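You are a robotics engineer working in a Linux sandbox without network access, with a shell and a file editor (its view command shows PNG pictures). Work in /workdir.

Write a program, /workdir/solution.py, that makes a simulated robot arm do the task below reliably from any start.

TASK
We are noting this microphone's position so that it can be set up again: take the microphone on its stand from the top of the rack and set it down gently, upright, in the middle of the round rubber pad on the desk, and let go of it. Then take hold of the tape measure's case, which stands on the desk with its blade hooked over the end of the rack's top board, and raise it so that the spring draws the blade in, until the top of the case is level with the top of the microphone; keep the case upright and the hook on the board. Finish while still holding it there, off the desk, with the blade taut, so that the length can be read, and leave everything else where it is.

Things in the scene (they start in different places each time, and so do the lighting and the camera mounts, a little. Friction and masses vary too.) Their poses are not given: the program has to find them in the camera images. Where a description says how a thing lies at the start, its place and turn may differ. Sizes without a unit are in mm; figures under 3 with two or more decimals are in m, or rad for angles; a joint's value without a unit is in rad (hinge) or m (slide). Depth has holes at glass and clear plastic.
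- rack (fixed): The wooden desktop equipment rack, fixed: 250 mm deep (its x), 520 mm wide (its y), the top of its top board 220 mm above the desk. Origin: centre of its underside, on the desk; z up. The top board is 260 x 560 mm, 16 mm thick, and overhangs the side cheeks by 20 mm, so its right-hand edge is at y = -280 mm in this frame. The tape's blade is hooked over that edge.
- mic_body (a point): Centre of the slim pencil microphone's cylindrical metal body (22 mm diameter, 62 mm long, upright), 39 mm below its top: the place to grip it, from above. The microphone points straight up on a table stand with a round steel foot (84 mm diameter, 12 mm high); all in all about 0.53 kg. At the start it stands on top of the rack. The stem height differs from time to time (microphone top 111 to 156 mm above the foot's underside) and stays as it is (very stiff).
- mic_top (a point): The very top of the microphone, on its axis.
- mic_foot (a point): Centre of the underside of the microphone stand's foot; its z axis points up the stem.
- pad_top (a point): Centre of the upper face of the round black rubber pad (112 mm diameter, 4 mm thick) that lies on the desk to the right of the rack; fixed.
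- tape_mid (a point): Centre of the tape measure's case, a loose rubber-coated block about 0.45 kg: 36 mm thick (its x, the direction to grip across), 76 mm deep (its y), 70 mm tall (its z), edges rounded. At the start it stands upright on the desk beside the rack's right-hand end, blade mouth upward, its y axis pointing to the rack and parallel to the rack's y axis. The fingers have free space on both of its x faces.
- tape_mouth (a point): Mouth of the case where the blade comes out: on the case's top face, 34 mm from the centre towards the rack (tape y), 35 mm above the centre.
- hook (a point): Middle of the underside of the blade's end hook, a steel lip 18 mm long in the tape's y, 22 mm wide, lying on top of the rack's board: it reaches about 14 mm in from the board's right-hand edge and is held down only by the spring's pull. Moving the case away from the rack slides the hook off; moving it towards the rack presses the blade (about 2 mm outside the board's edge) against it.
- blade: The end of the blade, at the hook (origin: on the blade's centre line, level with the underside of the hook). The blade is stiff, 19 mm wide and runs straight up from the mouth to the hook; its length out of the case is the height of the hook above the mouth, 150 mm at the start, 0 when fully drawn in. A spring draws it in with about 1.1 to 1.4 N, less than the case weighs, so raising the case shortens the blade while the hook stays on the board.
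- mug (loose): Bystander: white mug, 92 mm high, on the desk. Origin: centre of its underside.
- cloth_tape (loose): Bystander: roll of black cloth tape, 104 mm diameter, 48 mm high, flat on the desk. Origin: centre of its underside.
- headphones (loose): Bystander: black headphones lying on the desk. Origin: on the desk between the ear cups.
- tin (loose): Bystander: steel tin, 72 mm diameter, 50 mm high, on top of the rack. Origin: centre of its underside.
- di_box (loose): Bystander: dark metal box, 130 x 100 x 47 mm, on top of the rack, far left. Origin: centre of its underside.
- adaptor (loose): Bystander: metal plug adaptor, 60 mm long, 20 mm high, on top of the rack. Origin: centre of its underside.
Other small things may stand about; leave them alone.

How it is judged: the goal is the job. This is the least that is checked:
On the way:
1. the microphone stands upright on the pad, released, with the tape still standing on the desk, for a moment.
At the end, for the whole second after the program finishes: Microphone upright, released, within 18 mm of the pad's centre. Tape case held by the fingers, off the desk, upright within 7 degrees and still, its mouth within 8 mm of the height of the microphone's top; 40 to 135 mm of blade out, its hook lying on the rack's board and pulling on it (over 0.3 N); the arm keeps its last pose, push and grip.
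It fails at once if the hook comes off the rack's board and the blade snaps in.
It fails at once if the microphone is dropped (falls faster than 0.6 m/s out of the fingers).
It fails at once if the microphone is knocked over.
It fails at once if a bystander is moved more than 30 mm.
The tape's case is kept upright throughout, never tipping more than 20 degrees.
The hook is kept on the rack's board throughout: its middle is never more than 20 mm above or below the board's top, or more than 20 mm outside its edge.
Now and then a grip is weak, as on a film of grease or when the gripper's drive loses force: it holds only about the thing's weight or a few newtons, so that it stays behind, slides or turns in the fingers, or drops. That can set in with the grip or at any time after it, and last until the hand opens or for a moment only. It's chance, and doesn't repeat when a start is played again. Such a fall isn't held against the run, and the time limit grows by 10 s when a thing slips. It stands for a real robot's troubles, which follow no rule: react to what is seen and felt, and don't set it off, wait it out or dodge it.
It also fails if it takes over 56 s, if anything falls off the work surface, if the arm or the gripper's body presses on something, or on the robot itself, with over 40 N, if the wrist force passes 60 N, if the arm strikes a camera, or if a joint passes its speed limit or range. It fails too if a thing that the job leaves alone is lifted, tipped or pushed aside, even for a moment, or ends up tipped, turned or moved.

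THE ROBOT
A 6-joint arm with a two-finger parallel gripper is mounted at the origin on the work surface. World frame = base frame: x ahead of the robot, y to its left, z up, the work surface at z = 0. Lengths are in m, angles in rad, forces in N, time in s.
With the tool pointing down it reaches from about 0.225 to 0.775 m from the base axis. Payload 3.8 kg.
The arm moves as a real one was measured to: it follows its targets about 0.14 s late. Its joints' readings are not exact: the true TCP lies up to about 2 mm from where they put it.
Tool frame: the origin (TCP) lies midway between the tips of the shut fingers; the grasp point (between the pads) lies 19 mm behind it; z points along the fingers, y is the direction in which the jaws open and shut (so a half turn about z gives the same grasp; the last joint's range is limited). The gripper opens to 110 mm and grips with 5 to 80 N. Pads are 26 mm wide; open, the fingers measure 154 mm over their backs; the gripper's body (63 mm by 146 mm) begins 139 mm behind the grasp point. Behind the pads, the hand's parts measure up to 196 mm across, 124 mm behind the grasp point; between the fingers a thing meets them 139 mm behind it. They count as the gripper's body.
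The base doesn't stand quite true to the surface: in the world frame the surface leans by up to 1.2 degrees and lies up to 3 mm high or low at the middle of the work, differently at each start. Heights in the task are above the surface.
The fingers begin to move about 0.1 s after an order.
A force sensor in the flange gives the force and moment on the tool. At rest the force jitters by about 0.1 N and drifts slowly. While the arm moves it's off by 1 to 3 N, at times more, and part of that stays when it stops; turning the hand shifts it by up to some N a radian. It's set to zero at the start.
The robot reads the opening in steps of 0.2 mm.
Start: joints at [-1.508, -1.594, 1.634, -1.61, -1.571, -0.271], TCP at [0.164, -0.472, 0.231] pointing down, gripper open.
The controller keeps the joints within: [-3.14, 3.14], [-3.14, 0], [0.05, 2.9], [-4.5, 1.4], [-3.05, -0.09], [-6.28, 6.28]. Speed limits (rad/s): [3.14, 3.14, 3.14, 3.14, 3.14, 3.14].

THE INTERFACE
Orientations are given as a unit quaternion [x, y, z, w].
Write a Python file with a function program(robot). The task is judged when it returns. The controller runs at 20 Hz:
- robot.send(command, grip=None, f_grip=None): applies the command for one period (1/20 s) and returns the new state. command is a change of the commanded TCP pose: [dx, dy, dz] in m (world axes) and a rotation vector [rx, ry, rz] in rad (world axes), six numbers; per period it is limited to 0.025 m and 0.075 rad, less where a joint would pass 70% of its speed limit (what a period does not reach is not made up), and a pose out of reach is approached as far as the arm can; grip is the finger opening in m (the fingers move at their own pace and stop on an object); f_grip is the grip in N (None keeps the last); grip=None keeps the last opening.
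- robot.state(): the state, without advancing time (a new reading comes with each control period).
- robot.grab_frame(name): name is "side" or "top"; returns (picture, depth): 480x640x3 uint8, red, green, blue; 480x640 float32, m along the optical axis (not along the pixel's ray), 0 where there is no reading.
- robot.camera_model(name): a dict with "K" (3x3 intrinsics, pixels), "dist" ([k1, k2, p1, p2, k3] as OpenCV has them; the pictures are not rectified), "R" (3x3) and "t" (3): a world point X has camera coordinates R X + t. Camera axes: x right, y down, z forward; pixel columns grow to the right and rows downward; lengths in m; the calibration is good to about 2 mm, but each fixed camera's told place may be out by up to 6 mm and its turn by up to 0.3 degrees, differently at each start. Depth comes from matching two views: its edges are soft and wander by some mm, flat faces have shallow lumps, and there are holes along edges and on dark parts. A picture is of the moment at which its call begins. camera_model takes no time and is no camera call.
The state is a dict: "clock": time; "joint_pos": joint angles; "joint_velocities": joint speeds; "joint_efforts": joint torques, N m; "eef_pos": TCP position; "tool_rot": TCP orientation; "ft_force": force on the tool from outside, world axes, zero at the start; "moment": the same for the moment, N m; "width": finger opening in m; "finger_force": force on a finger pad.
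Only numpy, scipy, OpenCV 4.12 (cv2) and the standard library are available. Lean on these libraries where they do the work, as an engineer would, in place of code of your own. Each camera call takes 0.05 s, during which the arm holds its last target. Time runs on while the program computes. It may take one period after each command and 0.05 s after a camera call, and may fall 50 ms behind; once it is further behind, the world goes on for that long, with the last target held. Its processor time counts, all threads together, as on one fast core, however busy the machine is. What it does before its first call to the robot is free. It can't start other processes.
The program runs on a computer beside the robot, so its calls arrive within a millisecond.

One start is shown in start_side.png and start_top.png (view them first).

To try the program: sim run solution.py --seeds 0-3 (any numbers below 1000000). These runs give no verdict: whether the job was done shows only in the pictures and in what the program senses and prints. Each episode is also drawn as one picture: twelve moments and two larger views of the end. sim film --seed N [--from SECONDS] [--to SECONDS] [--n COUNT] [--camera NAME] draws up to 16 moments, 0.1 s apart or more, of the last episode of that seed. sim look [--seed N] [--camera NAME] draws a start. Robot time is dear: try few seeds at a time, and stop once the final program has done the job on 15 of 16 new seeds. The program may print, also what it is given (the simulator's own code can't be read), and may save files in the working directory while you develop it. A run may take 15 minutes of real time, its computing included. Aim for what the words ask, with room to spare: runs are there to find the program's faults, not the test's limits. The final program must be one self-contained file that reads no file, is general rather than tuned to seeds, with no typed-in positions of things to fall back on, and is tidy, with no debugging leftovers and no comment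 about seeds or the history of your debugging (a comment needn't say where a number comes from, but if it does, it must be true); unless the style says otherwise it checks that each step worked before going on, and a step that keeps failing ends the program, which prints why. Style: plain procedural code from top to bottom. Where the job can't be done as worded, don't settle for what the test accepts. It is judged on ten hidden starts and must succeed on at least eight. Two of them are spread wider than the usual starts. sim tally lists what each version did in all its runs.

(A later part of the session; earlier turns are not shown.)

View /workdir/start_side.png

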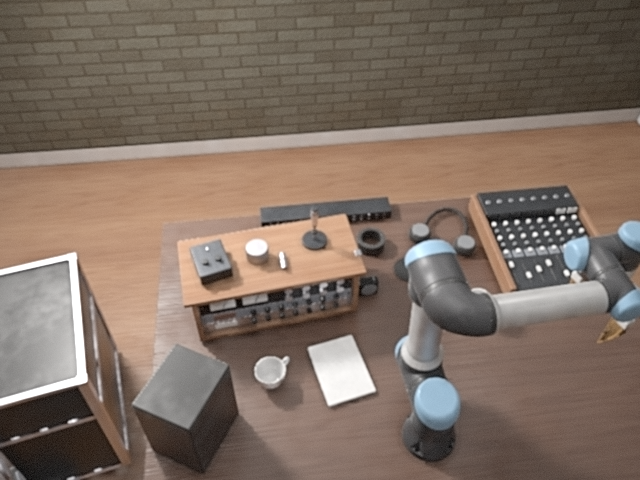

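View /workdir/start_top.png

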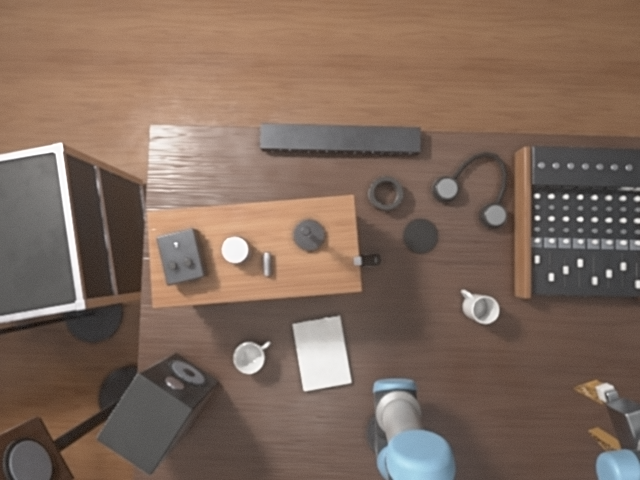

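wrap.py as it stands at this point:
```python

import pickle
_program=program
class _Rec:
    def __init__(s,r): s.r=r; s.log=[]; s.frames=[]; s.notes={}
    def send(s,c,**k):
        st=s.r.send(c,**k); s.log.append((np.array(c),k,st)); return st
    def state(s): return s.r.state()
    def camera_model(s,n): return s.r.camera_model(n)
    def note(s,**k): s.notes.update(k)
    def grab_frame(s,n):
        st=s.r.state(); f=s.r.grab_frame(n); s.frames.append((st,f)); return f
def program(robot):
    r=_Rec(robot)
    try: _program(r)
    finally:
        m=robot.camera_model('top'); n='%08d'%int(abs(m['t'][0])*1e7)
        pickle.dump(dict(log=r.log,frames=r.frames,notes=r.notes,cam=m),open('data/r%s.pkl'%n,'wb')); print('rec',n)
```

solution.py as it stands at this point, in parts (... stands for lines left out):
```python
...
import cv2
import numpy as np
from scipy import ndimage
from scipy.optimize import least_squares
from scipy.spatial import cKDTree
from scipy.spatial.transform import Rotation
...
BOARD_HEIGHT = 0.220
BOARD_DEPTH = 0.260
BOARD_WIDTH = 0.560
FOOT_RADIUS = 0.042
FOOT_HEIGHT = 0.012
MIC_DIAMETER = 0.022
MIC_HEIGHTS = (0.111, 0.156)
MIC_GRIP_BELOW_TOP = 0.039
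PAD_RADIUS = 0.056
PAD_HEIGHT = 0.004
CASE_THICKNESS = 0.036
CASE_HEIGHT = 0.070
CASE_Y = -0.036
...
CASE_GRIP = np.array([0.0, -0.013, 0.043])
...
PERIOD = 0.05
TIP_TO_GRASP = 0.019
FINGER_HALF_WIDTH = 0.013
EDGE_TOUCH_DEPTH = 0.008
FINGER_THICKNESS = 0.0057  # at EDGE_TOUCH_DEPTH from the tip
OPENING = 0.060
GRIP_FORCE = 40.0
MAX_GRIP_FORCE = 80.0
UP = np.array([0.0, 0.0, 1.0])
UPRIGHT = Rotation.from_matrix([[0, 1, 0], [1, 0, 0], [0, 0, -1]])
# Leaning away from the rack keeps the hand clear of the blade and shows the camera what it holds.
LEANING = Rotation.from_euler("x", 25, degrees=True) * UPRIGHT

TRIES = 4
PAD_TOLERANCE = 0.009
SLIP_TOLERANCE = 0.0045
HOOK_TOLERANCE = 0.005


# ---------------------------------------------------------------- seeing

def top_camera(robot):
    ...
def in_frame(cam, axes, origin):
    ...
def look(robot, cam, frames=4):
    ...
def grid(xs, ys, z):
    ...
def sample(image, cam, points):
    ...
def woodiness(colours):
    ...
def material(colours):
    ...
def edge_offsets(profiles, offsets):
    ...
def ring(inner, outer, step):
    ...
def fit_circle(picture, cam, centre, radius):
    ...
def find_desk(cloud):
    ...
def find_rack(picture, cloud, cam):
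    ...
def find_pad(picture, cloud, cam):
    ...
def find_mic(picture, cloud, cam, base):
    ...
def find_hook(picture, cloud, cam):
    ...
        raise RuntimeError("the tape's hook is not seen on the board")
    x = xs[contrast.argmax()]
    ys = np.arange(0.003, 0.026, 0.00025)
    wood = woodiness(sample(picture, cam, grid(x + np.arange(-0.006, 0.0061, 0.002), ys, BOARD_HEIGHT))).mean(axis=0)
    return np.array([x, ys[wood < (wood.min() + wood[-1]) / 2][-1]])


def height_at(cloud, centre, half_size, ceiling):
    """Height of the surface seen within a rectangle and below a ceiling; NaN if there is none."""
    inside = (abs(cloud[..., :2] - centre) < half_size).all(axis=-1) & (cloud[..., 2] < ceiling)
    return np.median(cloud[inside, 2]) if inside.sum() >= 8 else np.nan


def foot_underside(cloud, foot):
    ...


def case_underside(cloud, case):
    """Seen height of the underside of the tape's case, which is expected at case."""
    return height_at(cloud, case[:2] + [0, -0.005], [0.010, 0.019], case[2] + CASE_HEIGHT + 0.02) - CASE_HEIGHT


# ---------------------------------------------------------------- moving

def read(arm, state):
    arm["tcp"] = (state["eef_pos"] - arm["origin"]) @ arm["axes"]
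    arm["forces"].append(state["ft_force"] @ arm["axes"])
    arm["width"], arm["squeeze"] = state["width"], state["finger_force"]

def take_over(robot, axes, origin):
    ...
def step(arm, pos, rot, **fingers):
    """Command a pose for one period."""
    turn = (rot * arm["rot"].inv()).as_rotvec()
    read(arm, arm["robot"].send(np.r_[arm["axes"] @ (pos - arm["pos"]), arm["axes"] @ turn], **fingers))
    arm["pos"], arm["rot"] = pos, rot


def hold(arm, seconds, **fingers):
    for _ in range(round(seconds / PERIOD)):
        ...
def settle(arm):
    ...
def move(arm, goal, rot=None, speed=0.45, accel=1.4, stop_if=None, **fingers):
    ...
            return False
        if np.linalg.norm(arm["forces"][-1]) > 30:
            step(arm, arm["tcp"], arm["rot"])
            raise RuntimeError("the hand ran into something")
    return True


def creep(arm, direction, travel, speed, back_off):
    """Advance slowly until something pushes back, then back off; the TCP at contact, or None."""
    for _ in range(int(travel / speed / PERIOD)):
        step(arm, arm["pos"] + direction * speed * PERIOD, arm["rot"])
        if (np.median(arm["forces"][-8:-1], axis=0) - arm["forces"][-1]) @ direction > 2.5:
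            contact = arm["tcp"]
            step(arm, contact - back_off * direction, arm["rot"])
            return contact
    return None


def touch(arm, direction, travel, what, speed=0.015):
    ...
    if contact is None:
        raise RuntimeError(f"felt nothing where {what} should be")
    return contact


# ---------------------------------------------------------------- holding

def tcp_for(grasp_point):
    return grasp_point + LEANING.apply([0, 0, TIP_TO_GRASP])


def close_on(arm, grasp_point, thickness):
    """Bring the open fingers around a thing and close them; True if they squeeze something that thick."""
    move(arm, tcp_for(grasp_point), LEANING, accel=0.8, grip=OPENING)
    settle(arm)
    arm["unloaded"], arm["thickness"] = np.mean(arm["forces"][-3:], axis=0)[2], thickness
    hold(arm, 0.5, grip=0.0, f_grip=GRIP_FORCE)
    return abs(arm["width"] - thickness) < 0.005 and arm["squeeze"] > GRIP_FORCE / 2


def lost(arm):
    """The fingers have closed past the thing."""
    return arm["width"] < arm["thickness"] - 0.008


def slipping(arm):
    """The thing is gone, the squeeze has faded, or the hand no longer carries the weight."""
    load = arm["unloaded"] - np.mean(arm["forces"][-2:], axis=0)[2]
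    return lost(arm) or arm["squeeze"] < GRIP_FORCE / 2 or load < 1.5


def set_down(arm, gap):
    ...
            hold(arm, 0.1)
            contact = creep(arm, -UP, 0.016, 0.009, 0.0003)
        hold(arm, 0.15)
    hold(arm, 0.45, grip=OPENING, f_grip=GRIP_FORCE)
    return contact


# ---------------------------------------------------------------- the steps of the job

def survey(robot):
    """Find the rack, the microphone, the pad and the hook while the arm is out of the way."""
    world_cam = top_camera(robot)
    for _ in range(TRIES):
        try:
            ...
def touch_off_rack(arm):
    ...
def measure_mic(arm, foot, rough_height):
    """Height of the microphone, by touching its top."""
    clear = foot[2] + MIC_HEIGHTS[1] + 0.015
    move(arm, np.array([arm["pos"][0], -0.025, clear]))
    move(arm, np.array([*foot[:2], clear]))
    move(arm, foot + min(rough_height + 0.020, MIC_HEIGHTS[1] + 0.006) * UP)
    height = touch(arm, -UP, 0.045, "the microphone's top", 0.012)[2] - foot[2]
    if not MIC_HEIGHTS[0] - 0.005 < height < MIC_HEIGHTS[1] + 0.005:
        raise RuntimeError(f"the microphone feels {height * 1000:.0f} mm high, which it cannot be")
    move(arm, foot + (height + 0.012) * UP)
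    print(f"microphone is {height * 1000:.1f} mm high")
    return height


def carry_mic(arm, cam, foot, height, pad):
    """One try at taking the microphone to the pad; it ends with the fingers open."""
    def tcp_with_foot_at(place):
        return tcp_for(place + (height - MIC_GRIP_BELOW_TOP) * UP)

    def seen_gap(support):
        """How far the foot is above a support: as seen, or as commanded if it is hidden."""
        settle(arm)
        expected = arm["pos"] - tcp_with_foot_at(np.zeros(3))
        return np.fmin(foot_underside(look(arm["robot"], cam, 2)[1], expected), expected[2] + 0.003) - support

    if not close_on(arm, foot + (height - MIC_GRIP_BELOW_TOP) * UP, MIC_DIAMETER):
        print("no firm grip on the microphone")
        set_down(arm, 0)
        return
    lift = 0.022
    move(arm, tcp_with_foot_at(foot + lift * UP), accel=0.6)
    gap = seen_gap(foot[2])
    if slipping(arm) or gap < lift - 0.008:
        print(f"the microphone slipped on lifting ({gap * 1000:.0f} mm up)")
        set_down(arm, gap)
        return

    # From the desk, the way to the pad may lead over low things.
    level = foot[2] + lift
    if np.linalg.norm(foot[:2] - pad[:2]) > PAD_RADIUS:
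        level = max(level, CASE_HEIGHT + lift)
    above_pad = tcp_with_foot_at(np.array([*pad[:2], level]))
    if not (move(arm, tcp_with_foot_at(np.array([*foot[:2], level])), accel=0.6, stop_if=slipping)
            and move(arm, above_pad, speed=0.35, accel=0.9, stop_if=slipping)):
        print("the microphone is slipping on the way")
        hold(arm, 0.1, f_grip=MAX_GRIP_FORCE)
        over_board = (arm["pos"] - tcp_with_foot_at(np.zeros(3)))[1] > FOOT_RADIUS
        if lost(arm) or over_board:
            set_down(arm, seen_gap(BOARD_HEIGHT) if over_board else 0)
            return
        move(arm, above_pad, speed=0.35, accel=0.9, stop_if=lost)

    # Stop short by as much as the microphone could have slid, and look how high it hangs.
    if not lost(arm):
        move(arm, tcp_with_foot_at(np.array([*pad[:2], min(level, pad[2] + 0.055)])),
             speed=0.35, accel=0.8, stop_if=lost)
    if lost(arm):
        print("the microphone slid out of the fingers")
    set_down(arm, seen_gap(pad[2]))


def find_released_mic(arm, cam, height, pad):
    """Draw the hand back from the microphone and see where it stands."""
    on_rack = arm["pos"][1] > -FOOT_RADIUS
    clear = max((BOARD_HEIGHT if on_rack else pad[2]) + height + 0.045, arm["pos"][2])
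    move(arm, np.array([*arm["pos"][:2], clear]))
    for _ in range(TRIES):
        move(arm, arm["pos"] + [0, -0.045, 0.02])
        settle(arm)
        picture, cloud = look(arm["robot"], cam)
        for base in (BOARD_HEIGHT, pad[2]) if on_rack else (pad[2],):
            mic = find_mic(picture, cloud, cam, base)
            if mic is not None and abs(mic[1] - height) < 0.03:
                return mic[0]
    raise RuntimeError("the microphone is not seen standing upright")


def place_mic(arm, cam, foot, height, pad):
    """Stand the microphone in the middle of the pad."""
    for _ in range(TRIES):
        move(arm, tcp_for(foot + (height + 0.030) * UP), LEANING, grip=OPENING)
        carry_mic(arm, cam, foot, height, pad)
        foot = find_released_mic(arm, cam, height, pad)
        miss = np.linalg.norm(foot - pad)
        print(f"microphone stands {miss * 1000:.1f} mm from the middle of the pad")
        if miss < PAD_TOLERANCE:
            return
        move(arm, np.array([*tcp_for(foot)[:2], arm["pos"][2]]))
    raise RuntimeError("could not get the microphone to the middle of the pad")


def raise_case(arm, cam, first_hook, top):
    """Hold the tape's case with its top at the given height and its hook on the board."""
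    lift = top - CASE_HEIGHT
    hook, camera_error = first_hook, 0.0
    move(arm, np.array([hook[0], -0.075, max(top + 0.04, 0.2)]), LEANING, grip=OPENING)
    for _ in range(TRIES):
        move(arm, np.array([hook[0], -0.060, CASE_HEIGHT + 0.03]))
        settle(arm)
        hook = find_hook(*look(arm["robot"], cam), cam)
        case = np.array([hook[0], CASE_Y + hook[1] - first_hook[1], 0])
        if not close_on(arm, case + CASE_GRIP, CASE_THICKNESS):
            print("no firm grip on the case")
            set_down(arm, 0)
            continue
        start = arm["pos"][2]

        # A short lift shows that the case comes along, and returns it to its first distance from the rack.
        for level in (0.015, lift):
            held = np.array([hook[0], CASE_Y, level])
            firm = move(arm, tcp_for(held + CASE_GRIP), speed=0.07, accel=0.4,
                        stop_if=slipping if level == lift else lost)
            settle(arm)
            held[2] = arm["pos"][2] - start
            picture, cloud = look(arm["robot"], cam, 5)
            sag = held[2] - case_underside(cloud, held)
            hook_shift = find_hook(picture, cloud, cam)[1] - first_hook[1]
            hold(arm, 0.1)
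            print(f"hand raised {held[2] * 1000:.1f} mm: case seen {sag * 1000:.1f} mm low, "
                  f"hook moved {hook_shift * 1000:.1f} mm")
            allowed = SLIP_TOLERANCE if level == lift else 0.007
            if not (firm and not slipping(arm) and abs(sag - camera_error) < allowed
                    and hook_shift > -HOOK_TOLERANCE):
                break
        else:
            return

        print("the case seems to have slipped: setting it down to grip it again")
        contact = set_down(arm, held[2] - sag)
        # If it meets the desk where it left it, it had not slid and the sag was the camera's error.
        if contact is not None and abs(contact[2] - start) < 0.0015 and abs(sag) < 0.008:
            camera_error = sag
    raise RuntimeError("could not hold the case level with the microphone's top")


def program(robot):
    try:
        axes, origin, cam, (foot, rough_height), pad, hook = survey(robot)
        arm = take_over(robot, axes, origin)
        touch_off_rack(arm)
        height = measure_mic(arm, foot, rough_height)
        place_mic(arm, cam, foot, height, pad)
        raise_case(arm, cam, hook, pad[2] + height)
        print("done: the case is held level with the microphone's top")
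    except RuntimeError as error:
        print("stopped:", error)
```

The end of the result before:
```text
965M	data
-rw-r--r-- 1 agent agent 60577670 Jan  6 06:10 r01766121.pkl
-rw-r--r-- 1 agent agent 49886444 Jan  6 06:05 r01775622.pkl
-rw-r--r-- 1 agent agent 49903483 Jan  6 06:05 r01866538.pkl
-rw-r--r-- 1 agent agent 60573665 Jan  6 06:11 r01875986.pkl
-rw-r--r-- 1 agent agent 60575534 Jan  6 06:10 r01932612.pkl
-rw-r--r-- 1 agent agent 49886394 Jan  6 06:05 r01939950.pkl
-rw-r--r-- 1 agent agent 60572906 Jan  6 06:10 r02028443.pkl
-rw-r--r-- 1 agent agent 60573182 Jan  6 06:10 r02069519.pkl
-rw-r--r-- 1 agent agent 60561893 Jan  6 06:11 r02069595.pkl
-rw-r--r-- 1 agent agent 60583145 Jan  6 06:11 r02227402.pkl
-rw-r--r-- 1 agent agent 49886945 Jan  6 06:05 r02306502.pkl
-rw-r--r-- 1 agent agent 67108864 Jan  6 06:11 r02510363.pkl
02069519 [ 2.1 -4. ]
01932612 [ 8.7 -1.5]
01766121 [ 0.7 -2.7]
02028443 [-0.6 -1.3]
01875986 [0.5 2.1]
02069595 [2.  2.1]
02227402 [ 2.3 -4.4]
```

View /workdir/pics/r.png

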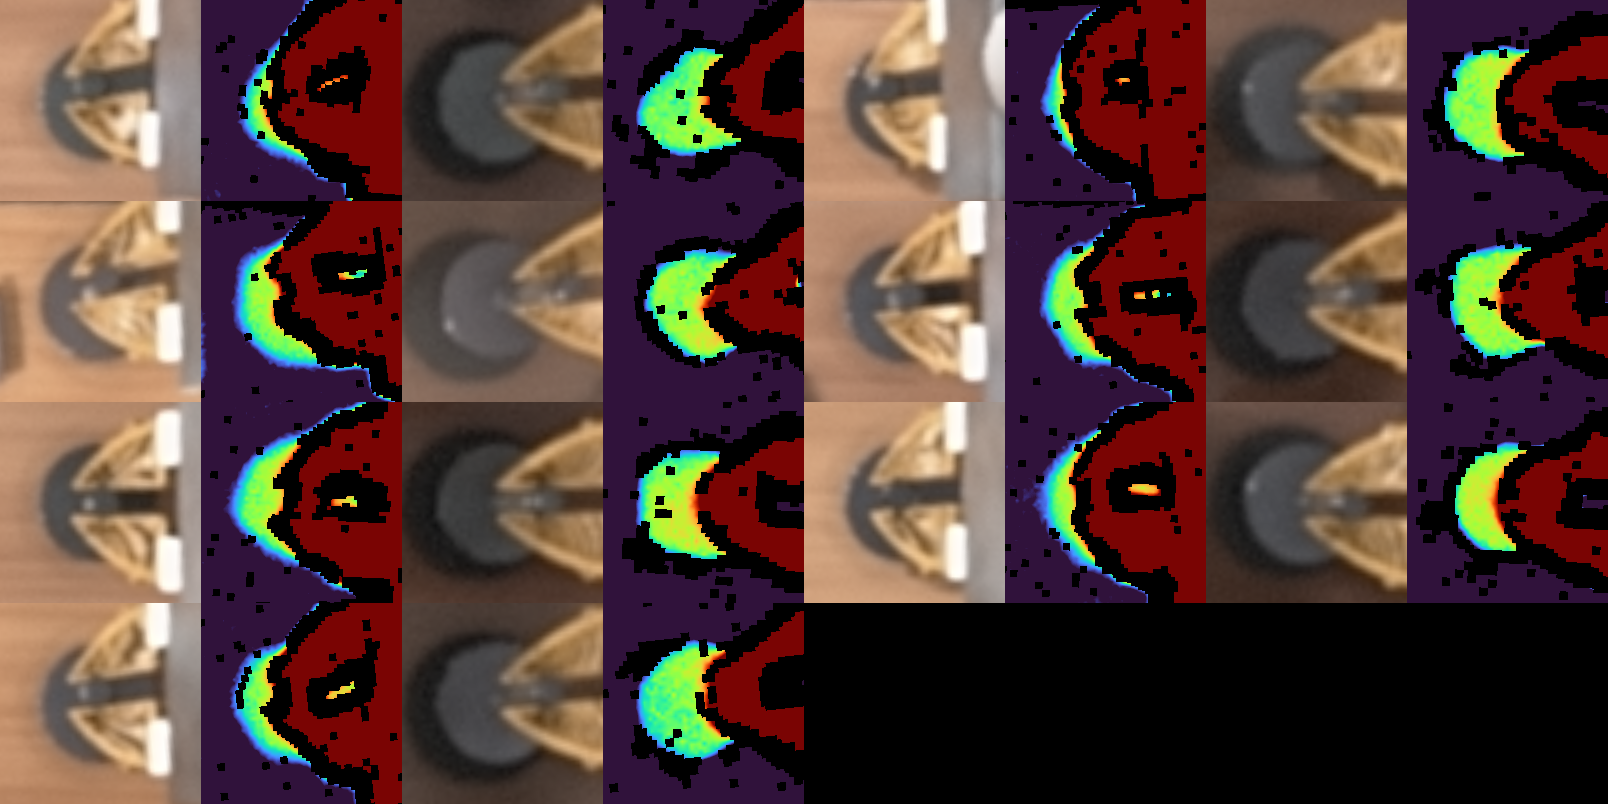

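```bash
cd /workdir; python3 - <<'E'
s=open('solution.py').read()
a=s.index('def slipping(arm)');b=s.index('# ---------------------------------------------------------------- the steps')
s=s[:a]+'''def grip_failed(arm):
    return lost(arm) or arm["squeeze"] < GRIP_FORCE / 2


def slipping(arm):
    """The grip has failed, or the hand no longer carries the microphone's weight."""
    return grip_failed(arm) or arm["unloaded"] - np.mean(arm["forces"][-2:], axis=0)[2] < 1.5


def let_go(arm):
    hold(arm, 0.45, grip=OPENING, f_grip=GRIP_FORCE)


def set_down(arm, lifted, seen_gap=np.nan):
    """Lower the held thing until it is felt to stand, and let go; the TCP at contact, or None.

    It hangs at most `lifted` above its support; only a gap that was seen is crossed quickly.
    """
    contact = None
    quick = np.clip(np.nan_to_num(seen_gap), 0, lifted) - 0.008
    standing = seen_gap < 0.004
    if not (standing or lost(arm)) and move(arm, arm["pos"] - max(quick, 0) * UP, speed=0.12, accel=0.6, stop_if=lost):
        hold(arm, 0.1)
        contact = creep(arm, -UP, lifted - max(quick, 0) + 0.006, 0.009, 0.0003)
        hold(arm, 0.15)
    let_go(arm)
    return contact


'''+s[b:]
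a=s.index('def carry_mic(');b=s.index('def place_mic(')
s=s[:a]+'''def carry_mic(arm, cam, foot, height, pad):
    """One try at taking the microphone to the pad; it ends with the fingers open."""
    foot_to_tcp = tcp_for((height - MIC_GRIP_BELOW_TOP) * UP)
    if not close_on(arm, foot + (height - MIC_GRIP_BELOW_TOP) * UP, MIC_DIAMETER):
        print("no firm grip on the microphone")
        let_go(arm)
        return

    # The fingers hide the foot here, so a short dip feels whether it has left its support.
    move(arm, foot + MIC_LIFT * UP + foot_to_tcp, accel=0.6)
    settle(arm)
    if slipping(arm) or creep(arm, -UP, 0.010, 0.020, 0.0003) is not None:
        print("the microphone slipped on lifting")
        set_down(arm, (arm["pos"] - foot_to_tcp - foot)[2])
        return

    # If it stood on the desk away from the pad, low things may be in the way.
    level = foot[2] + MIC_LIFT
    if np.linalg.norm(foot[:2] - pad[:2]) > PAD_RADIUS:
        level = max(level, CASE_HEIGHT + MIC_LIFT)
    above_start, above_pad = np.array([[*foot[:2], level], [*pad[:2], level]]) + foot_to_tcp
    if not (move(arm, above_start, accel=0.6, stop_if=slipping)
            and move(arm, above_pad, speed=0.35, accel=0.9, stop_if=slipping)):
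        print("the microphone is slipping on the way")
        hold(arm, 0.1, f_grip=MAX_GRIP_FORCE)
        over_board = (arm["pos"] - foot_to_tcp)[1] > FOOT_RADIUS / 2
        if over_board or lost(arm):
            set_down(arm, MIC_LIFT)
            return
        move(arm, above_pad, speed=0.35, accel=0.9, stop_if=lost)

    # Stop short by more than the microphone can have slid, and look how high it hangs.
    hover = np.array([*pad[:2], min(level, pad[2] + 0.070)])
    if lost(arm) or not move(arm, hover + foot_to_tcp, speed=0.35, accel=0.8, stop_if=lost):
        print("the microphone slid out of the fingers")
        let_go(arm)
        return
    settle(arm)
    set_down(arm, hover[2] - pad[2], foot_underside(look(arm["robot"], cam, 2)[1], hover) - pad[2])


def find_released_mic(arm, cam, height, pad):
    """Draw the hand back from the microphone and see where it stands."""
    near_rack = arm["pos"][1] > -FOOT_RADIUS
    clear = max((BOARD_HEIGHT if near_rack else pad[2]) + height + 0.045, arm["pos"][2])
    move(arm, np.array([*arm["pos"][:2], clear]))
    for retreat in (0.045, 0.09, 0.09):
        x, y, z = arm["pos"]
        move(arm, np.array([x, min(y - retreat, -0.1), z + 0.02]))
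        settle(arm)
        picture, cloud = look(arm["robot"], cam)
        for base in (BOARD_HEIGHT, pad[2]) if near_rack else (pad[2],):
            mic = find_mic(picture, cloud, cam, base)
            if mic is not None and abs(mic[1] - height) < 0.03:
                return mic[0]
    raise RuntimeError("the microphone is not seen standing upright")


'''+s[b:]
a=s.index('def raise_case(');b=s.index('def program(')
s=s[:a]+'''def raise_case(arm, cam, first_hook, top):
    """Hold the tape's case with its top at the given height and its hook on the board."""
    camera_error = 0.0
    move(arm, np.array([first_hook[0], -0.075, max(top + 0.04, 0.2)]), LEANING, grip=OPENING)
    for _ in range(TRIES):
        move(arm, np.array([arm["pos"][0], -0.060, CASE_HEIGHT + 0.03]))
        settle(arm)
        hook = find_hook(*look(arm["robot"], cam), cam)
        case = np.array([hook[0], CASE_Y + hook[1] - first_hook[1], 0])
        if not close_on(arm, case + CASE_GRIP, CASE_THICKNESS):
            print("no firm grip on the case")
            let_go(arm)
            continue
        start = arm["pos"][2]

        # A short lift shows that the case comes along, and returns it to its first distance from the rack.
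        for level, allowed_sag in ((0.015, 0.007), (top - CASE_HEIGHT, SAG_TOLERANCE)):
            held = np.array([hook[0], CASE_Y, level])
            firm = move(arm, tcp_for(held + CASE_GRIP), speed=0.07, accel=0.4, stop_if=grip_failed)
            settle(arm)
            held[2] = arm["pos"][2] - start
            picture, cloud = look(arm["robot"], cam)
            sag = held[2] - case_underside(cloud, held)
            hook_shift = find_hook(picture, cloud, cam)[1] - first_hook[1]
            hold(arm, PERIOD)
            print(f"hand raised {held[2] * 1000:.1f} mm: case seen {sag * 1000:.1f} mm low, "
                  f"hook moved {hook_shift * 1000:.1f} mm")
            if not (firm and not grip_failed(arm) and abs(sag - camera_error) < allowed_sag
                    and hook_shift > -HOOK_TOLERANCE):
                break
        else:
            return

        print("the case seems to have slipped: setting it down to grip it again")
        contact = set_down(arm, held[2], held[2] - sag)
        # If it meets the desk where it left it, it had not slid and the sag was the camera's error.
        if contact is not None and abs(contact[2] - start) < 0.0015 and abs(sag) < 0.008:
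            camera_error = sag
    raise RuntimeError("could not hold the case level with the microphone's top")


'''+s[b:]
s=s.replace("SLIP_TOLERANCE = 0.0045","SAG_TOLERANCE = 0.004").replace("TRIES = 4\n","TRIES = 4\nMIC_LIFT = 0.025\n")
open('solution.py','w').write(s)
open('inj.py','w').write('''
_program=program
class _Inj:
    """dev only: loosens the fingers for a while and hides it from the readings"""
    def __init__(s,r,plan): s.r=r; s.plan=plan; s.n=0; s.closed=False; s.act=0; s.p0=None; s.w=None
    def send(s,c,grip=None,f_grip=None):
        st=s.r.state(); z=st['eef_pos']
        if grip is not None and grip>.03: s.closed=False; s.act=0
        if not s.closed and grip is None and st['finger_force']>30 and st['width']>.015 or (not s.closed and grip==0 and st['finger_force']>30 and st['width']>.015):
            s.closed=True; s.p0=z.copy(); s.w=st['width']; s.kind='mic' if s.w<.03 else 'case'; s.top=z[2]
        if s.closed:
            s.top=max(s.top,z[2]); d=z-s.p0
            if s.plan and s.act==0 and s.plan[0][0]==s.kind and s.plan[0][1](d):
                s.act=s.plan.pop(0)[2]; print('INJECT',s.kind,round(st['clock'],2),d.round(3))
            if s.act>0:
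                s.act-=1; grip=s.w+.0045 if s.act>0 else 0.0
                st=dict(s.r.send(c,grip=grip,f_grip=f_grip)); st['finger_force']=40.; st['width']=s.w; s.hide=3; return st
        st=dict(s.r.send(c,grip=grip,f_grip=f_grip))
        if getattr(s,'hide',0)>0: s.hide-=1; st['finger_force']=40.
        return st
    def state(s): return s.r.state()
    def camera_model(s,n): return s.r.camera_model(n)
    def grab_frame(s,n): return s.r.grab_frame(n)
PLANS={
 '01939950':[('mic',lambda d:d[2]>.001,999),('case',lambda d:d[2]>.0005,999)],
 '01775622':[('mic',lambda d:d[1]<-.02,8),('case',lambda d:d[2]>.04,2)],
 '02306502':[('mic',lambda d:d[2]<-.1,8),('case',lambda d:d[2]>.06,8)],
 '01866538':[('mic',lambda d:d[1]<-.33,8),('case',lambda d:d[2]>.03,3)],
 '02069519':[('mic',lambda d:d[1]<-.25,2),('case',lambda d:d[2]>.08,2)],
}
def program(robot):
    n='%08d'%int(abs(robot.camera_model('top')['t'][0])*1e7)
    _program(_Inj(robot,PLANS[n]))
''')
E
rm data/r02510363.pkl; cat solution.py inj.py > dev.py; sim run dev.py --seeds 0-4
```

```text
seed 0: ran (47.19 s, 0.19 s of it while the program computed)
  peaks (forces smoothed over 0.04 s; joint_speed as a share of its limit): {'wrist_N': 8.4, 'joint_speed': 0.51}
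  printed:
    rack felt [ 0.4 -0.6 -9. ] mm from where it is seen
    microphone is 118.5 mm high
    INJECT mic 16.69 [-0.    -0.     0.001]
    the microphone slipped on lifting
    microphone stands 401.6 mm from the middle of the pad
    microphone stands 4.8 mm from the middle of the pad
    INJECT case 39.74 [-0.     0.     0.001]
    hand raised 15.0 mm: case seen 16.4 mm low, hook moved 0.8 mm
    the case seems to have slipped: setting it down to grip it again
    hand raised 15.0 mm: case seen 1.5 mm low, hook moved 0.5 mm
    hand raised 52.5 mm: case seen 1.6 mm low, hook moved 0.3 mm
    done: the case is held level with the microphone's top
seed 1: ran (51.28 s, 0.13 s of it while the program computed)
  peaks (forces smoothed over 0.04 s; joint_speed as a share of its limit): {'wrist_N': 10.05, 'joint_speed': 0.46}
  printed:
    rack felt [ 2.6 -6.6  3.8] mm from where it is seen
    microphone is 130.3 mm high
    INJECT mic 18.03 [-0.004 -0.027  0.024]
    the microphone is slipping on the way
    microphone stands 390.2 mm from the middle of the pad
    microphone stands 1.9 mm from the middle of the pad
    hand raised 15.0 mm: case seen 0.1 mm low, hook moved 0.0 mm
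    INJECT case 41.38 [ 0.001 -0.     0.041]
    hand raised 64.3 mm: case seen 9.2 mm low, hook moved -0.8 mm
    the case seems to have slipped: setting it down to grip it again
    hand raised 15.0 mm: case seen 1.3 mm low, hook moved 0.3 mm
    hand raised 64.3 mm: case seen 0.8 mm low, hook moved 0.0 mm
    done: the case is held level with the microphone's top
seed 2: ran (35.41 s, 0.16 s of it while the program computed)
  peaks (forces smoothed over 0.04 s; joint_speed as a share of its limit): {'wrist_N': 12.05, 'joint_speed': 0.46}
  printed:
    rack felt [-1.1 -1.6 -3.5] mm from where it is seen
    microphone is 139.3 mm high
    INJECT mic 19.78 [ 0.003 -0.366 -0.107]
    microphone stands 3.0 mm from the middle of the pad
    hand raised 15.0 mm: case seen -0.1 mm low, hook moved 0.3 mm
    INJECT case 27.91 [-0.    -0.001  0.063]
    hand raised 73.3 mm: case seen 59.6 mm low, hook moved 2.8 mm
    the case seems to have slipped: setting it down to grip it again
    hand raised 15.0 mm: case seen 0.1 mm low, hook moved 1.3 mm
    hand raised 73.3 mm: case seen -0.6 mm low, hook moved 2.3 mm
    done: the case is held level with the microphone's top
seed 3: ran (24.54 s, 0.19 s of it while the program computed)
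  peaks (forces smoothed over 0.04 s; joint_speed as a share of its limit): {'wrist_N': 8.64, 'joint_speed': 0.63}
  printed:
    rack felt [  1.8   3.7 -12.7] mm from where it is seen
    microphone is 154.6 mm high
    INJECT mic 19.24 [-0.048 -0.334  0.023]
    the microphone is slipping on the way
    the microphone slid out of the fingers
    stopped: the arm did not get to where it was sent
seed 4: ran (40.53 s, 0.13 s of it while the program computed)
  peaks (forces smoothed over 0.04 s; joint_speed as a share of its limit): {'wrist_N': 10.42, 'joint_speed': 0.42}
  printed:
    rack felt [ 4.  -2.3  5.4] mm from where it is seen
    microphone is 151.2 mm high
    INJECT mic 17.88 [ 0.009 -0.26   0.025]
    microphone stands 0.6 mm from the middle of the pad
    hand raised 15.0 mm: case seen -0.9 mm low, hook moved 0.0 mm
    INJECT case 30.38 [0.001 0.    0.08 ]
    hand raised 85.2 mm: case seen 9.5 mm low, hook moved -2.5 mm
    the case seems to have slipped: setting it down to grip it again
    hand raised 15.0 mm: case seen -0.8 mm low, hook moved 0.5 mm
    hand raised 85.2 mm: case seen 0.9 mm low, hook moved 0.3 mm
    done: the case is held level with the microphone's top
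seed 0 drawn, picture: /workdir/pics/film_30_0.png
seed 1 drawn, picture: /workdir/pics/film_30_1.png
seed 2 drawn, picture: /workdir/pics/film_30_2.png
seed 3 drawn, picture: /workdir/pics/film_30_3.png
seed 4 drawn, picture: /workdir/pics/film_30_4.png
5 run
```

```bash
cd /workdir; sim film --seed 3 --from 19 --to 24.5 --n 12 --camera top; sim film --seed 2 --from 27.7 --to 31 --n 12 --camera top
```

View /workdir/pics/film_30_3.png

```text
picture: /workdir/pics/part_0_3.png
picture: /workdir/pics/part_1_2.png
```

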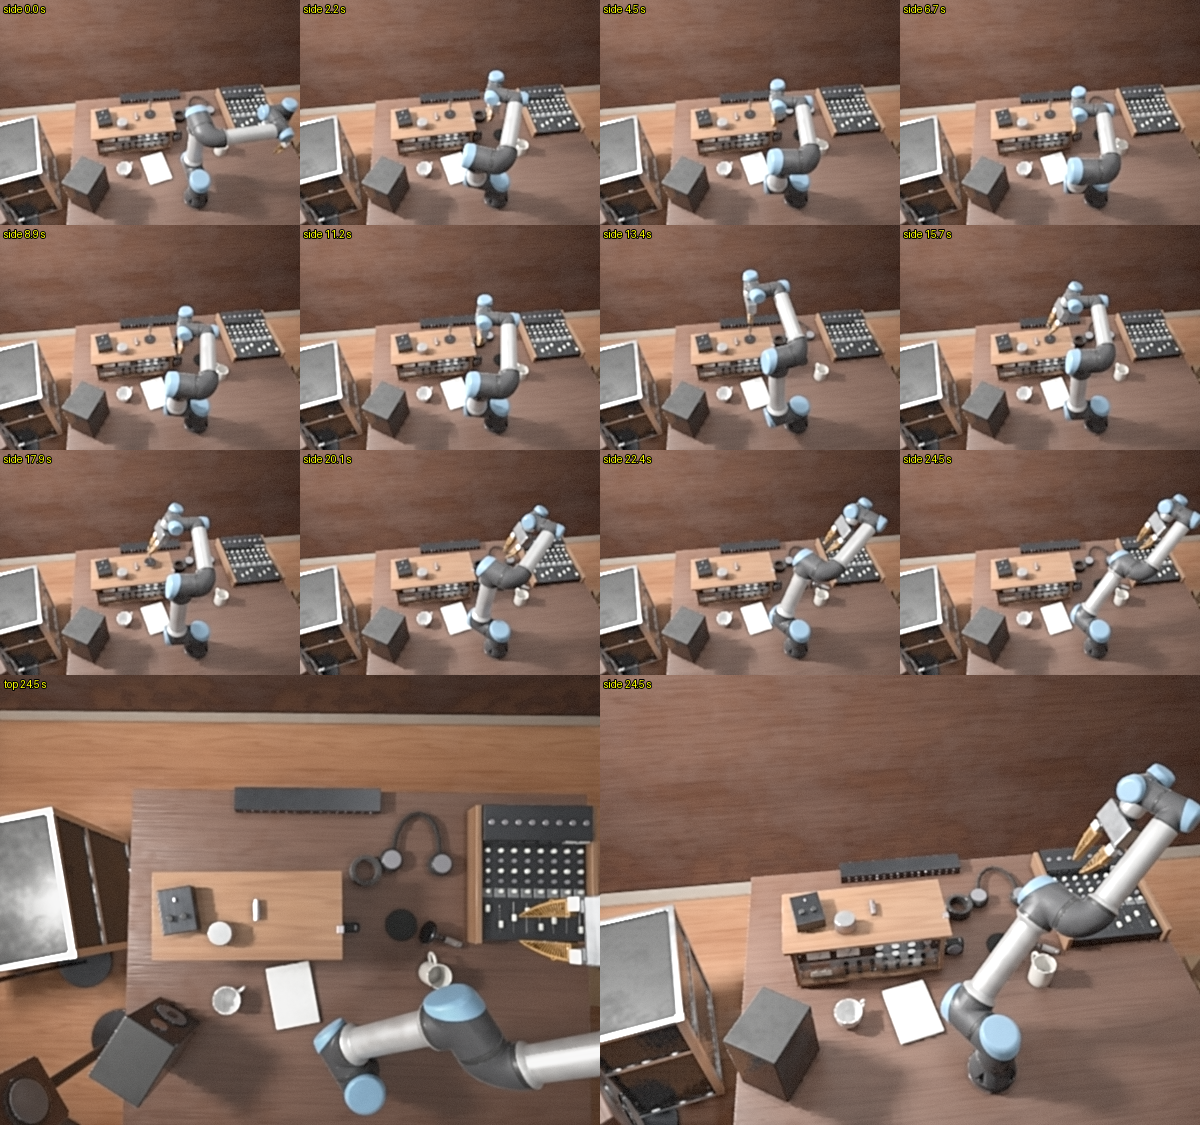

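View /workdir/pics/part_1_2.png

```bash
cd /workdir; cat > kin.py <<'E'
import numpy as np,pickle
from scipy.spatial.transform import Rotation as Ro
d=[.1625,0,0,.1333,.0997,.0996];a=[0,-.425,-.3922,0,0,0];al=[np.pi/2,0,0,np.pi/2,-np.pi/2,0]
def fk(q):
    T=np.diag([-1.,-1,1,1])
    for i in range(6):
        c,s,ca,sa=np.cos(q[i]),np.sin(q[i]),np.cos(al[i]),np.sin(al[i])
        T=T@np.array([[c,-s*ca,s*sa,a[i]*c],[s,c*ca,-c*sa,a[i]*s],[0,sa,ca,d[i]],[0,0,0,1]])
    return T
D=pickle.load(open('data/r02069519.pkl','rb'))
for k in (0,300,500):
    s=D['log'][k][2];T=fk(s['joint_pos']);print(np.linalg.inv(T)@np.r_[s['eef_pos'],1])
L=(np.linalg.inv(T)@np.r_[s['eef_pos'],1])[2]
def ext(p,tilt,yaw=0):
    z=Ro.from_euler('xz',[tilt,yaw],degrees=True).apply([0,0,-1]);w=np.array(p)-z*(L+d[5])
    r=np.hypot(*w[:2]);q1=np.arctan2(w[1],w[0])-np.arcsin(d[3]/r);n=np.array([-np.sin(q1),np.cos(q1),0])
    e=np.cross(n,z);e/=np.linalg.norm(e); f=np.array([np.cos(q1),np.sin(q1),0]); e*=np.sign(e@f)
    return min(np.linalg.norm(w-n*d[3]-sg*e*d[4]-[0,0,d[0]]) for sg in (1,))/.8172
for pad in ((.52,-.22),(.6,-.13),(.62,-.24),(.66,-.28),(.7,-.3)):
    print(pad,[round(ext([pad[0],pad[1]+dy,z],25),2) for dy,z in ((0,.345),(0,.22),(-.045,.225),(-.135,.245))],[round(ext([pad[0],pad[1]+dy,z],12),2) for dy,z in ((0,.345),(0,.22))])
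for m in ((.66,.3),(.72,.35),(.72,.1)): print(m,round(ext([*m,.39],0),2),round(ext([*m,.39],25),2))
import glob
for f in glob.glob('data/r*.pkl'):
    D=pickle.load(open(f,'rb'));q=np.array([s['joint_pos'] for _,_,s in D['log']]);print(q.min(0).round(2),q.max(0).round(2))
E
python3 kin.py
```

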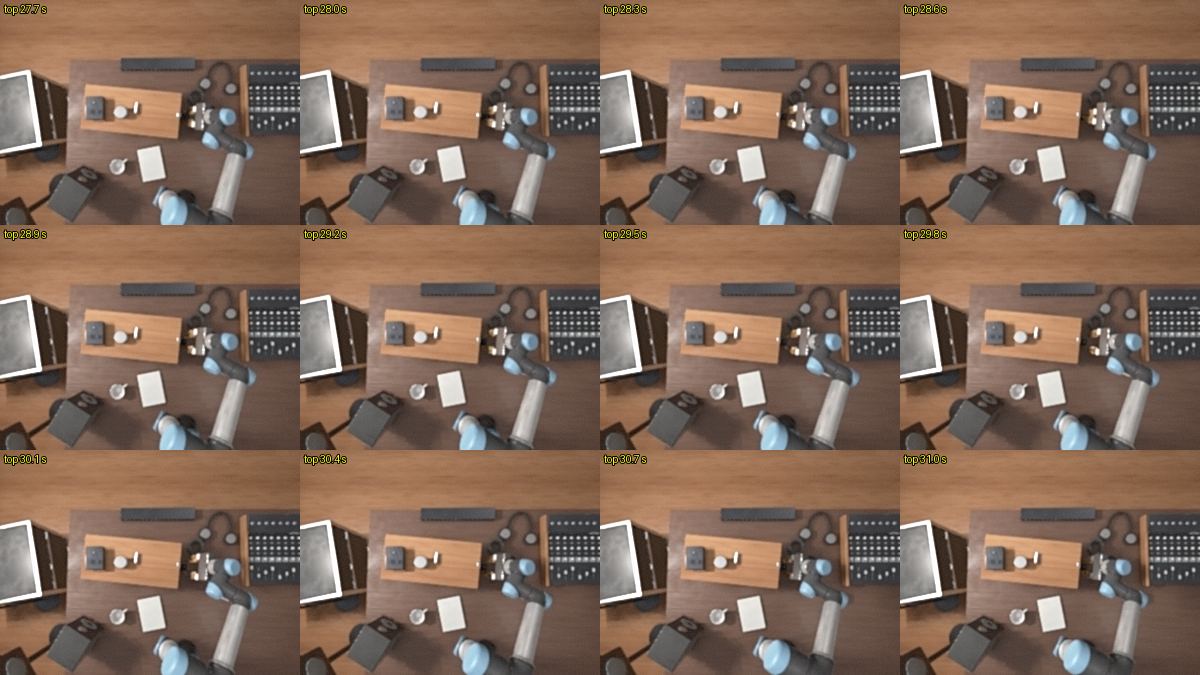

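```text
[-6.47573621e-04 -2.84035523e-04  2.41192100e-01  1.00000000e+00]
[-1.83141086e-04  8.05199476e-04  2.41584195e-01  1.00000000e+00]
[-3.84665450e-04  7.59467104e-04  2.41468591e-01  1.00000000e+00]
(0.52, -0.22) [np.float64(0.91), np.float64(0.81), np.float64(0.84), np.float64(0.92)] [np.float64(0.88), np.float64(0.77)]
(0.6, -0.13) [np.float64(0.92), np.float64(0.83), np.float64(0.85), np.float64(0.92)] [np.float64(0.91), np.float64(0.8)]
(0.62, -0.24) [np.float64(0.99), np.float64(0.9), np.float64(0.93), np.float64(1.01)] [np.float64(0.96), np.float64(0.87)]
(0.66, -0.28) [np.float64(1.05), np.float64(0.96), np.float64(0.99), np.float64(1.07)] [np.float64(1.01), np.float64(0.92)]
(0.7, -0.3) [np.float64(1.09), np.float64(1.01), np.float64(1.04), np.float64(1.11)] [np.float64(1.06), np.float64(0.97)]
(0.66, 0.3) 1.02 0.95
(0.72, 0.35) 1.09 1.02
(0.72, 0.1) 1.02 1.0
[-1.51 -1.86  0.55 -2.   -1.57 -0.27] [ 0.09 -1.08  1.91 -1.04 -1.15  1.76]
[-1.51 -1.98  0.43 -2.02 -1.58 -0.27] [ 0.36 -1.01  1.99 -0.97 -1.16  1.82]
[-1.51 -1.87  1.03 -1.89 -1.58 -0.27] [ 0.08 -1.17  1.86 -1.03 -1.15  1.59]
[-1.51 -1.96  0.77 -1.99 -1.57 -0.27] [ 0.16 -1.2   2.07 -1.13 -1.19  1.71]
[-1.51 -2.03  0.78 -2.09 -1.57 -0.27] [ 0.19 -1.23  2.09 -1.11 -1.14  1.88]
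[-1.51 -1.93  0.86 -2.06 -1.58 -0.27] [ 0.11 -1.28  2.03 -1.09 -1.14  1.8 ]
[-1.51 -2.08  1.03 -1.93 -1.57 -0.27] [ 0.03 -1.24  2.1  -1.04 -1.12  1.66]
[-1.51 -1.85  0.63 -1.94 -1.58 -0.27] [ 0.15 -1.09  1.8  -0.93 -1.14  1.67]
[-1.51 -1.89  0.7  -1.93 -1.58 -0.27] [ 0.04 -1.17  1.91 -0.98 -1.14  1.72]
[-1.51 -1.94  0.85 -1.95 -1.58 -0.27] [ 0.15 -1.27  1.87 -1.03 -1.15  1.65]
[-1.51 -2.02  0.73 -2.1  -1.57 -0.27] [ 0.21 -1.18  2.17 -1.1  -1.12  1.84]
```

```bash
cd /workdir; python3 - <<'E'
s=open('solution.py').read()
def rep(a,b):
    global s
    assert s.count(a)==1,(a,s.count(a)); s=s.replace(a,b)
rep('''# Leaning away from the rack keeps the hand clear of the blade and shows the camera what it holds.
LEANING = Rotation.from_euler("x", 25, degrees=True) * UPRIGHT
''','''# Leaning away from the rack clears the blade and shows the camera what is held; towards the base it adds reach.
CASE_HAND = Rotation.from_euler("x", 25, degrees=True) * UPRIGHT
MIC_YAW = Rotation.from_euler("z", -35, degrees=True)
MIC_HAND = MIC_YAW * CASE_HAND
MIC_AHEAD = MIC_YAW.apply([0, 1, 0])
PROBING_HAND = Rotation.from_euler("y", -15, degrees=True) * UPRIGHT
''')
a=s.index('def height_at(');b=s.index('# ---------------------------------------------------------------- moving')
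s=s[:a]+'''def height_within(cloud, half_size):
    """Height of the surface seen within a box about the origin; NaN if there is none."""
    inside = (abs(cloud) < half_size).all(axis=-1)
    return np.median(cloud[inside, 2]) if inside.sum() >= 8 else np.nan


def foot_sag(cloud, foot):
    """How far the held microphone hangs below where its foot should be, from the side the fingers leave in view."""
    patch = foot + 0.024 * MIC_AHEAD + (FOOT_HEIGHT - 0.03) * UP
    return 0.03 - height_within((cloud - patch) @ MIC_YAW.as_matrix(), [0.02, 0.008, 0.05])


def case_sag(cloud, case):
    """How far the held case hangs below where its underside should be, from its top face."""
    patch = case + [0, -0.005, CASE_HEIGHT - 0.05]
    return 0.05 - height_within(cloud - patch, [0.010, 0.019, 0.07])


'''+s[b:]
a=s.index('def move(');b=s.index('def creep(')
s=s[:a]+'''def progress(length, speed, accel, least_seconds=PERIOD):
    """The share of a smooth move that is done after each period."""
    seconds = max(1.5 * length / speed, np.sqrt(6 * length / accel), least_seconds)
    u = np.linspace(0, 1, int(np.ceil(seconds / PERIOD)) + 1)[1:]
    return u * u * (3 - 2 * u)


def move(arm, goal, rot=None, speed=0.45, accel=1.4, stop_if=None, **fingers):
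    """Move smoothly in a straight line; False if stop_if(arm) cut the move short."""
    start, start_rot, way = arm["pos"], arm["rot"], goal - arm["pos"]
    turn = np.zeros(3) if rot is None else (rot * start_rot.inv()).as_rotvec()
    for share in progress(np.linalg.norm(way), speed, accel, PERIOD + 1.5 * np.linalg.norm(turn)):
        step(arm, start + share * way, Rotation.from_rotvec(share * turn) * start_rot, **fingers)
        if stop_if is not None and stop_if(arm):
            return False
    return True


'''+s[b:]
rep('''    arm["pos"], arm["rot"] = pos, rot
''','''    arm["pos"], arm["rot"] = pos, rot
    if np.linalg.norm(arm["forces"][-1]) > FORCE_LIMIT:
        arm["robot"].send(np.r_[arm["axes"] @ (arm["tcp"] - pos), 0, 0, 0])
        raise RuntimeError("the hand ran into something")
''')
rep("MAX_GRIP_FORCE = 80.0\n","MAX_GRIP_FORCE = 80.0\nFORCE_LIMIT = 35.0\n")
rep('''def tcp_for(grasp_point):
    return grasp_point + LEANING.apply([0, 0, TIP_TO_GRASP])''','''def tcp_for(grasp_point, hand):
    return grasp_point + hand.apply([0, 0, TIP_TO_GRASP])''')
rep("move(arm, tcp_for(grasp_point), LEANING, accel=0.8, grip=OPENING)",'move(arm, tcp_for(grasp_point, arm["rot"]), accel=0.8, grip=OPENING)')
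rep('''+ 0.015
    move(arm, np.array([arm["pos"][0], -0.025, clear]))''','''+ 0.012
    move(arm, np.array([arm["pos"][0], -0.025, clear]), PROBING_HAND)''')
a=s.index('def carry_mic(');b=s.index('def raise_case(')
s=s[:a]+'''def way_to_pad(start, hover):
    """The foot's place in each period: straight across, sinking once it is clear of the board."""
    across = np.outer(progress(np.linalg.norm((hover - start)[:2]), 0.35, 0.9), (hover - start) * [1, 1, 0])
    down = np.outer(progress(abs(hover[2] - start[2]), 0.3, 0.8), (hover - start) * UP)
    delay = np.count_nonzero(start[1] + across[:, 1] > -FOOT_RADIUS - 0.015)
    periods = max(len(across), delay + len(down))
    across = np.pad(across, ((0, periods - len(across)), (0, 0)), "edge")
    down = np.pad(np.r_[np.zeros((delay, 3)), down], ((0, periods - delay - len(down)), (0, 0)), "edge")
    return start + across + down


def carry_mic(arm, cam, foot, height, pad):
    """One try at taking the microphone to the pad; it ends with the fingers open."""
    foot_to_grasp = (height - MIC_GRIP_BELOW_TOP) * UP
    foot_to_tcp = tcp_for(foot_to_grasp, MIC_HAND)
    if not close_on(arm, foot + foot_to_grasp, MIC_DIAMETER):
        print("no firm grip on the microphone")
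        let_go(arm)
        return

    # The fingers hide the foot here, so a short dip feels whether it has left its support.
    start = foot + MIC_LIFT * UP
    move(arm, start + foot_to_tcp, accel=0.6)
    settle(arm)
    if slipping(arm) or creep(arm, -UP, 0.010, 0.020, 0.0003) is not None:
        print("the microphone slipped on lifting")
        set_down(arm, (arm["pos"] - foot_to_tcp - foot)[2])
        return

    # It will hover higher than it can slide in the fingers, and higher than the low things on the desk.
    hover = pad + 0.070 * UP
    start[2] = max(start[2], hover[2])
    move(arm, start + foot_to_tcp, accel=0.6)
    squeeze = GRIP_FORCE
    for place in way_to_pad(start, hover):
        step(arm, place + foot_to_tcp, MIC_HAND, f_grip=squeeze)
        if lost(arm):
            print("the microphone slid out of the fingers")
            let_go(arm)
            return
        if slipping(arm) and squeeze < MAX_GRIP_FORCE:
            print("the microphone is slipping on the way")
            squeeze = MAX_GRIP_FORCE
            if place[1] > FOOT_RADIUS / 2:
                hold(arm, 0.15, f_grip=squeeze)
                set_down(arm, MIC_LIFT)
                return
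    settle(arm)
    lifted = hover[2] - pad[2]
    set_down(arm, lifted, lifted - foot_sag(look(arm["robot"], cam, 2)[1], hover))


def find_released_mic(arm, cam, height, pad):
    """Draw the hand back from the microphone and see where it stands."""
    near_rack = arm["pos"][1] > -2 * FOOT_RADIUS
    clear = max((BOARD_HEIGHT if near_rack else pad[2]) + height + 0.03, arm["pos"][2])
    move(arm, np.array([*arm["pos"][:2], clear]))
    for retreat in (0.045, 0.09):
        x, y, z = arm["pos"] - retreat * MIC_AHEAD
        move(arm, np.array([x, min(y, -0.08), z]))
        settle(arm)
        picture, cloud = look(arm["robot"], cam)
        for base in (BOARD_HEIGHT, pad[2]) if near_rack else (pad[2],):
            mic = find_mic(picture, cloud, cam, base)
            if mic is not None and abs(mic[1] - height) < 0.03:
                return mic[0]
    raise RuntimeError("the microphone is not seen standing upright")


def place_mic(arm, cam, foot, height, pad):
    """Stand the microphone in the middle of the pad."""
    for _ in range(TRIES):
        above = tcp_for(foot + (height + 0.032) * UP, MIC_HAND)
        move(arm, np.array([*above[:2], max(above[2], arm["pos"][2])]), MIC_HAND, grip=OPENING)
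        carry_mic(arm, cam, foot, height, pad)
        foot = find_released_mic(arm, cam, height, pad)
        miss = np.linalg.norm(foot - pad)
        print(f"microphone stands {miss * 1000:.1f} mm from the middle of the pad")
        if miss < PAD_TOLERANCE:
            return
    raise RuntimeError("could not get the microphone to the middle of the pad")


'''+s[b:]
rep("-0.075, max(top + 0.04, 0.2)]), LEANING,","-0.075, top + 0.04]), CASE_HAND,")
rep("tcp_for(held + CASE_GRIP)","tcp_for(held + CASE_GRIP, CASE_HAND)")
rep("sag = held[2] - case_underside(cloud, held)","sag = case_sag(cloud, held)")
rep('''    quick = np.clip(np.nan_to_num(seen_gap), 0, lifted) - 0.008
    standing = seen_gap < 0.004
    if not (standing or lost(arm)) and move(arm, arm["pos"] - max(quick, 0) * UP, speed=0.12, accel=0.6, stop_if=lost):
        hold(arm, 0.1)
        contact = creep(arm, -UP, lifted - max(quick, 0) + 0.006, 0.009, 0.0003)
''','''    quick = max(min(np.nan_to_num(seen_gap), lifted) - 0.008, 0)
    standing = seen_gap < 0.004 or lost(arm)
    if not standing and move(arm, arm["pos"] - quick * UP, speed=0.12, accel=0.6, stop_if=lost):
        hold(arm, 0.1)
        contact = creep(arm, -UP, lifted - quick + 0.006, 0.009, 0.0003)
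''')
open('solution.py','w').write(s)
k=open('kin.py').read()
k=k[:k.index('for pad in')]+'''
for pad in ((.52,-.22),(.6,-.13),(.62,-.24),(.66,-.28),(.7,-.3)):
    print(pad,[float(round(ext([pad[0]+dx,pad[1]+dy,z],25,-35),2)) for dx,dy,z in ((0,.1,.345),(0,0,.24),(-.026,-.037,.19),(-.08,-.11,.19),(-.08,-.05,.41))],round(ext([pad[0],pad[1]+.14,.2],25),2))
for m in ((.66,.3),(.72,.35),(.72,.1)): print(m,round(ext([*m,.39],15,-90),2),round(ext([*m,.41],25,-35),2))
'''
exec(k)
E
cat > inj2.py <<'E'
PLANS={
 '01939950':[('mic',lambda d:d[2]>.012,999),('case',lambda d:d[2]>.025,3)],
 '01775622':[('mic',lambda d:d[1]<-.06,8)],
 '02306502':[('mic',lambda d:d[2]<-.04,10)],
 '01866538':[('mic',lambda d:d[1]<-.2,3),('case',lambda d:d[2]>.08,8)],
}
E
cat solution.py inj.py inj2.py > dev.py; sim run dev.py --seeds 0-3
```

```text
[-6.47573621e-04 -2.84035523e-04  2.41192100e-01  1.00000000e+00]
[-1.83141086e-04  8.05199476e-04  2.41584195e-01  1.00000000e+00]
[-3.84665450e-04  7.59467104e-04  2.41468591e-01  1.00000000e+00]
(0.52, -0.22) [0.77, 0.73, 0.69, 0.71, 0.87] 0.72
(0.6, -0.13) [0.79, 0.74, 0.7, 0.7, 0.86] 0.76
(0.62, -0.24) [0.84, 0.81, 0.78, 0.79, 0.93] 0.82
(0.66, -0.28) [0.89, 0.87, 0.84, 0.85, 0.98] 0.87
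(0.7, -0.3) [0.93, 0.91, 0.89, 0.9, 1.01] 0.92
(0.66, 0.3) 0.92 0.89
(0.72, 0.35) 0.99 0.95
(0.72, 0.1) 0.92 0.92
seed 0: ran (36.89 s, 0.19 s of it while the program computed)
  peaks (forces smoothed over 0.04 s; joint_speed as a share of its limit): {'wrist_N': 14.95, 'joint_speed': 0.51}
  printed:
    rack felt [ 0.4 -0.6 -9. ] mm from where it is seen
    microphone is 119.0 mm high
    INJECT mic 17.29 [-0.    -0.     0.013]
    the microphone slipped on lifting
    microphone stands 400.2 mm from the middle of the pad
    stopped: the microphone is not seen standing upright
seed 1: stopped at 23.48 s: the force at the wrist passed 60 N (23.48 s, 0.18 s of it while the program computed)
  peaks (forces smoothed over 0.04 s; joint_speed as a share of its limit): {'wrist_N': 74.15, 'joint_speed': 0.46}
  printed:
    rack felt [ 2.6 -6.6  3.8] mm from where it is seen
    microphone is 130.8 mm high
    INJECT mic 18.68 [-0.012 -0.072  0.024]
    the microphone is slipping on the way
    the microphone slid out of the fingers
    microphone stands 219.1 mm from the middle of the pad
seed 2: ran (24.13 s, 0.13 s of it while the program computed)
  peaks (forces smoothed over 0.04 s; joint_speed as a share of its limit): {'wrist_N': 12.05, 'joint_speed': 0.46}
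  printed:
    rack felt [-1.1 -1.6 -3.5] mm from where it is seen
    microphone is 139.4 mm high
    INJECT mic 19.18 [ 0.003 -0.335 -0.043]
    the microphone is slipping on the way
    stopped: the microphone is not seen standing upright
seed 3: ran (38.38 s, 0.23 s of it while the program computed)
  peaks (forces smoothed over 0.04 s; joint_speed as a share of its limit): {'wrist_N': 24.13, 'joint_speed': 0.45}
  printed:
    rack felt [  1.8   3.7 -12.7] mm from where it is seen
    microphone is 154.8 mm high
    INJECT mic 19.27 [-0.029 -0.202  0.022]
    the microphone is slipping on the way
    microphone stands 4.1 mm from the middle of the pad
    hand raised 15.0 mm: case seen 0.8 mm low, hook moved 0.0 mm
    INJECT case 30.53 [-0.002 -0.     0.082]
    hand raised 88.8 mm: case seen 79.8 mm low, hook moved -3.0 mm
    the case seems to have slipped: setting it down to grip it again
    hand raised 15.0 mm: case seen -1.0 mm low, hook moved 0.8 mm
    hand raised 88.8 mm: case seen 0.7 mm low, hook moved -0.5 mm
    done: the case is held level with the microphone's top
seed 0 drawn, picture: /workdir/pics/film_34_0.png
seed 1 drawn, picture: /workdir/pics/film_34_1.png
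seed 2 drawn, picture: /workdir/pics/film_34_2.png
seed 3 drawn, picture: /workdir/pics/film_34_3.png
4 run
```

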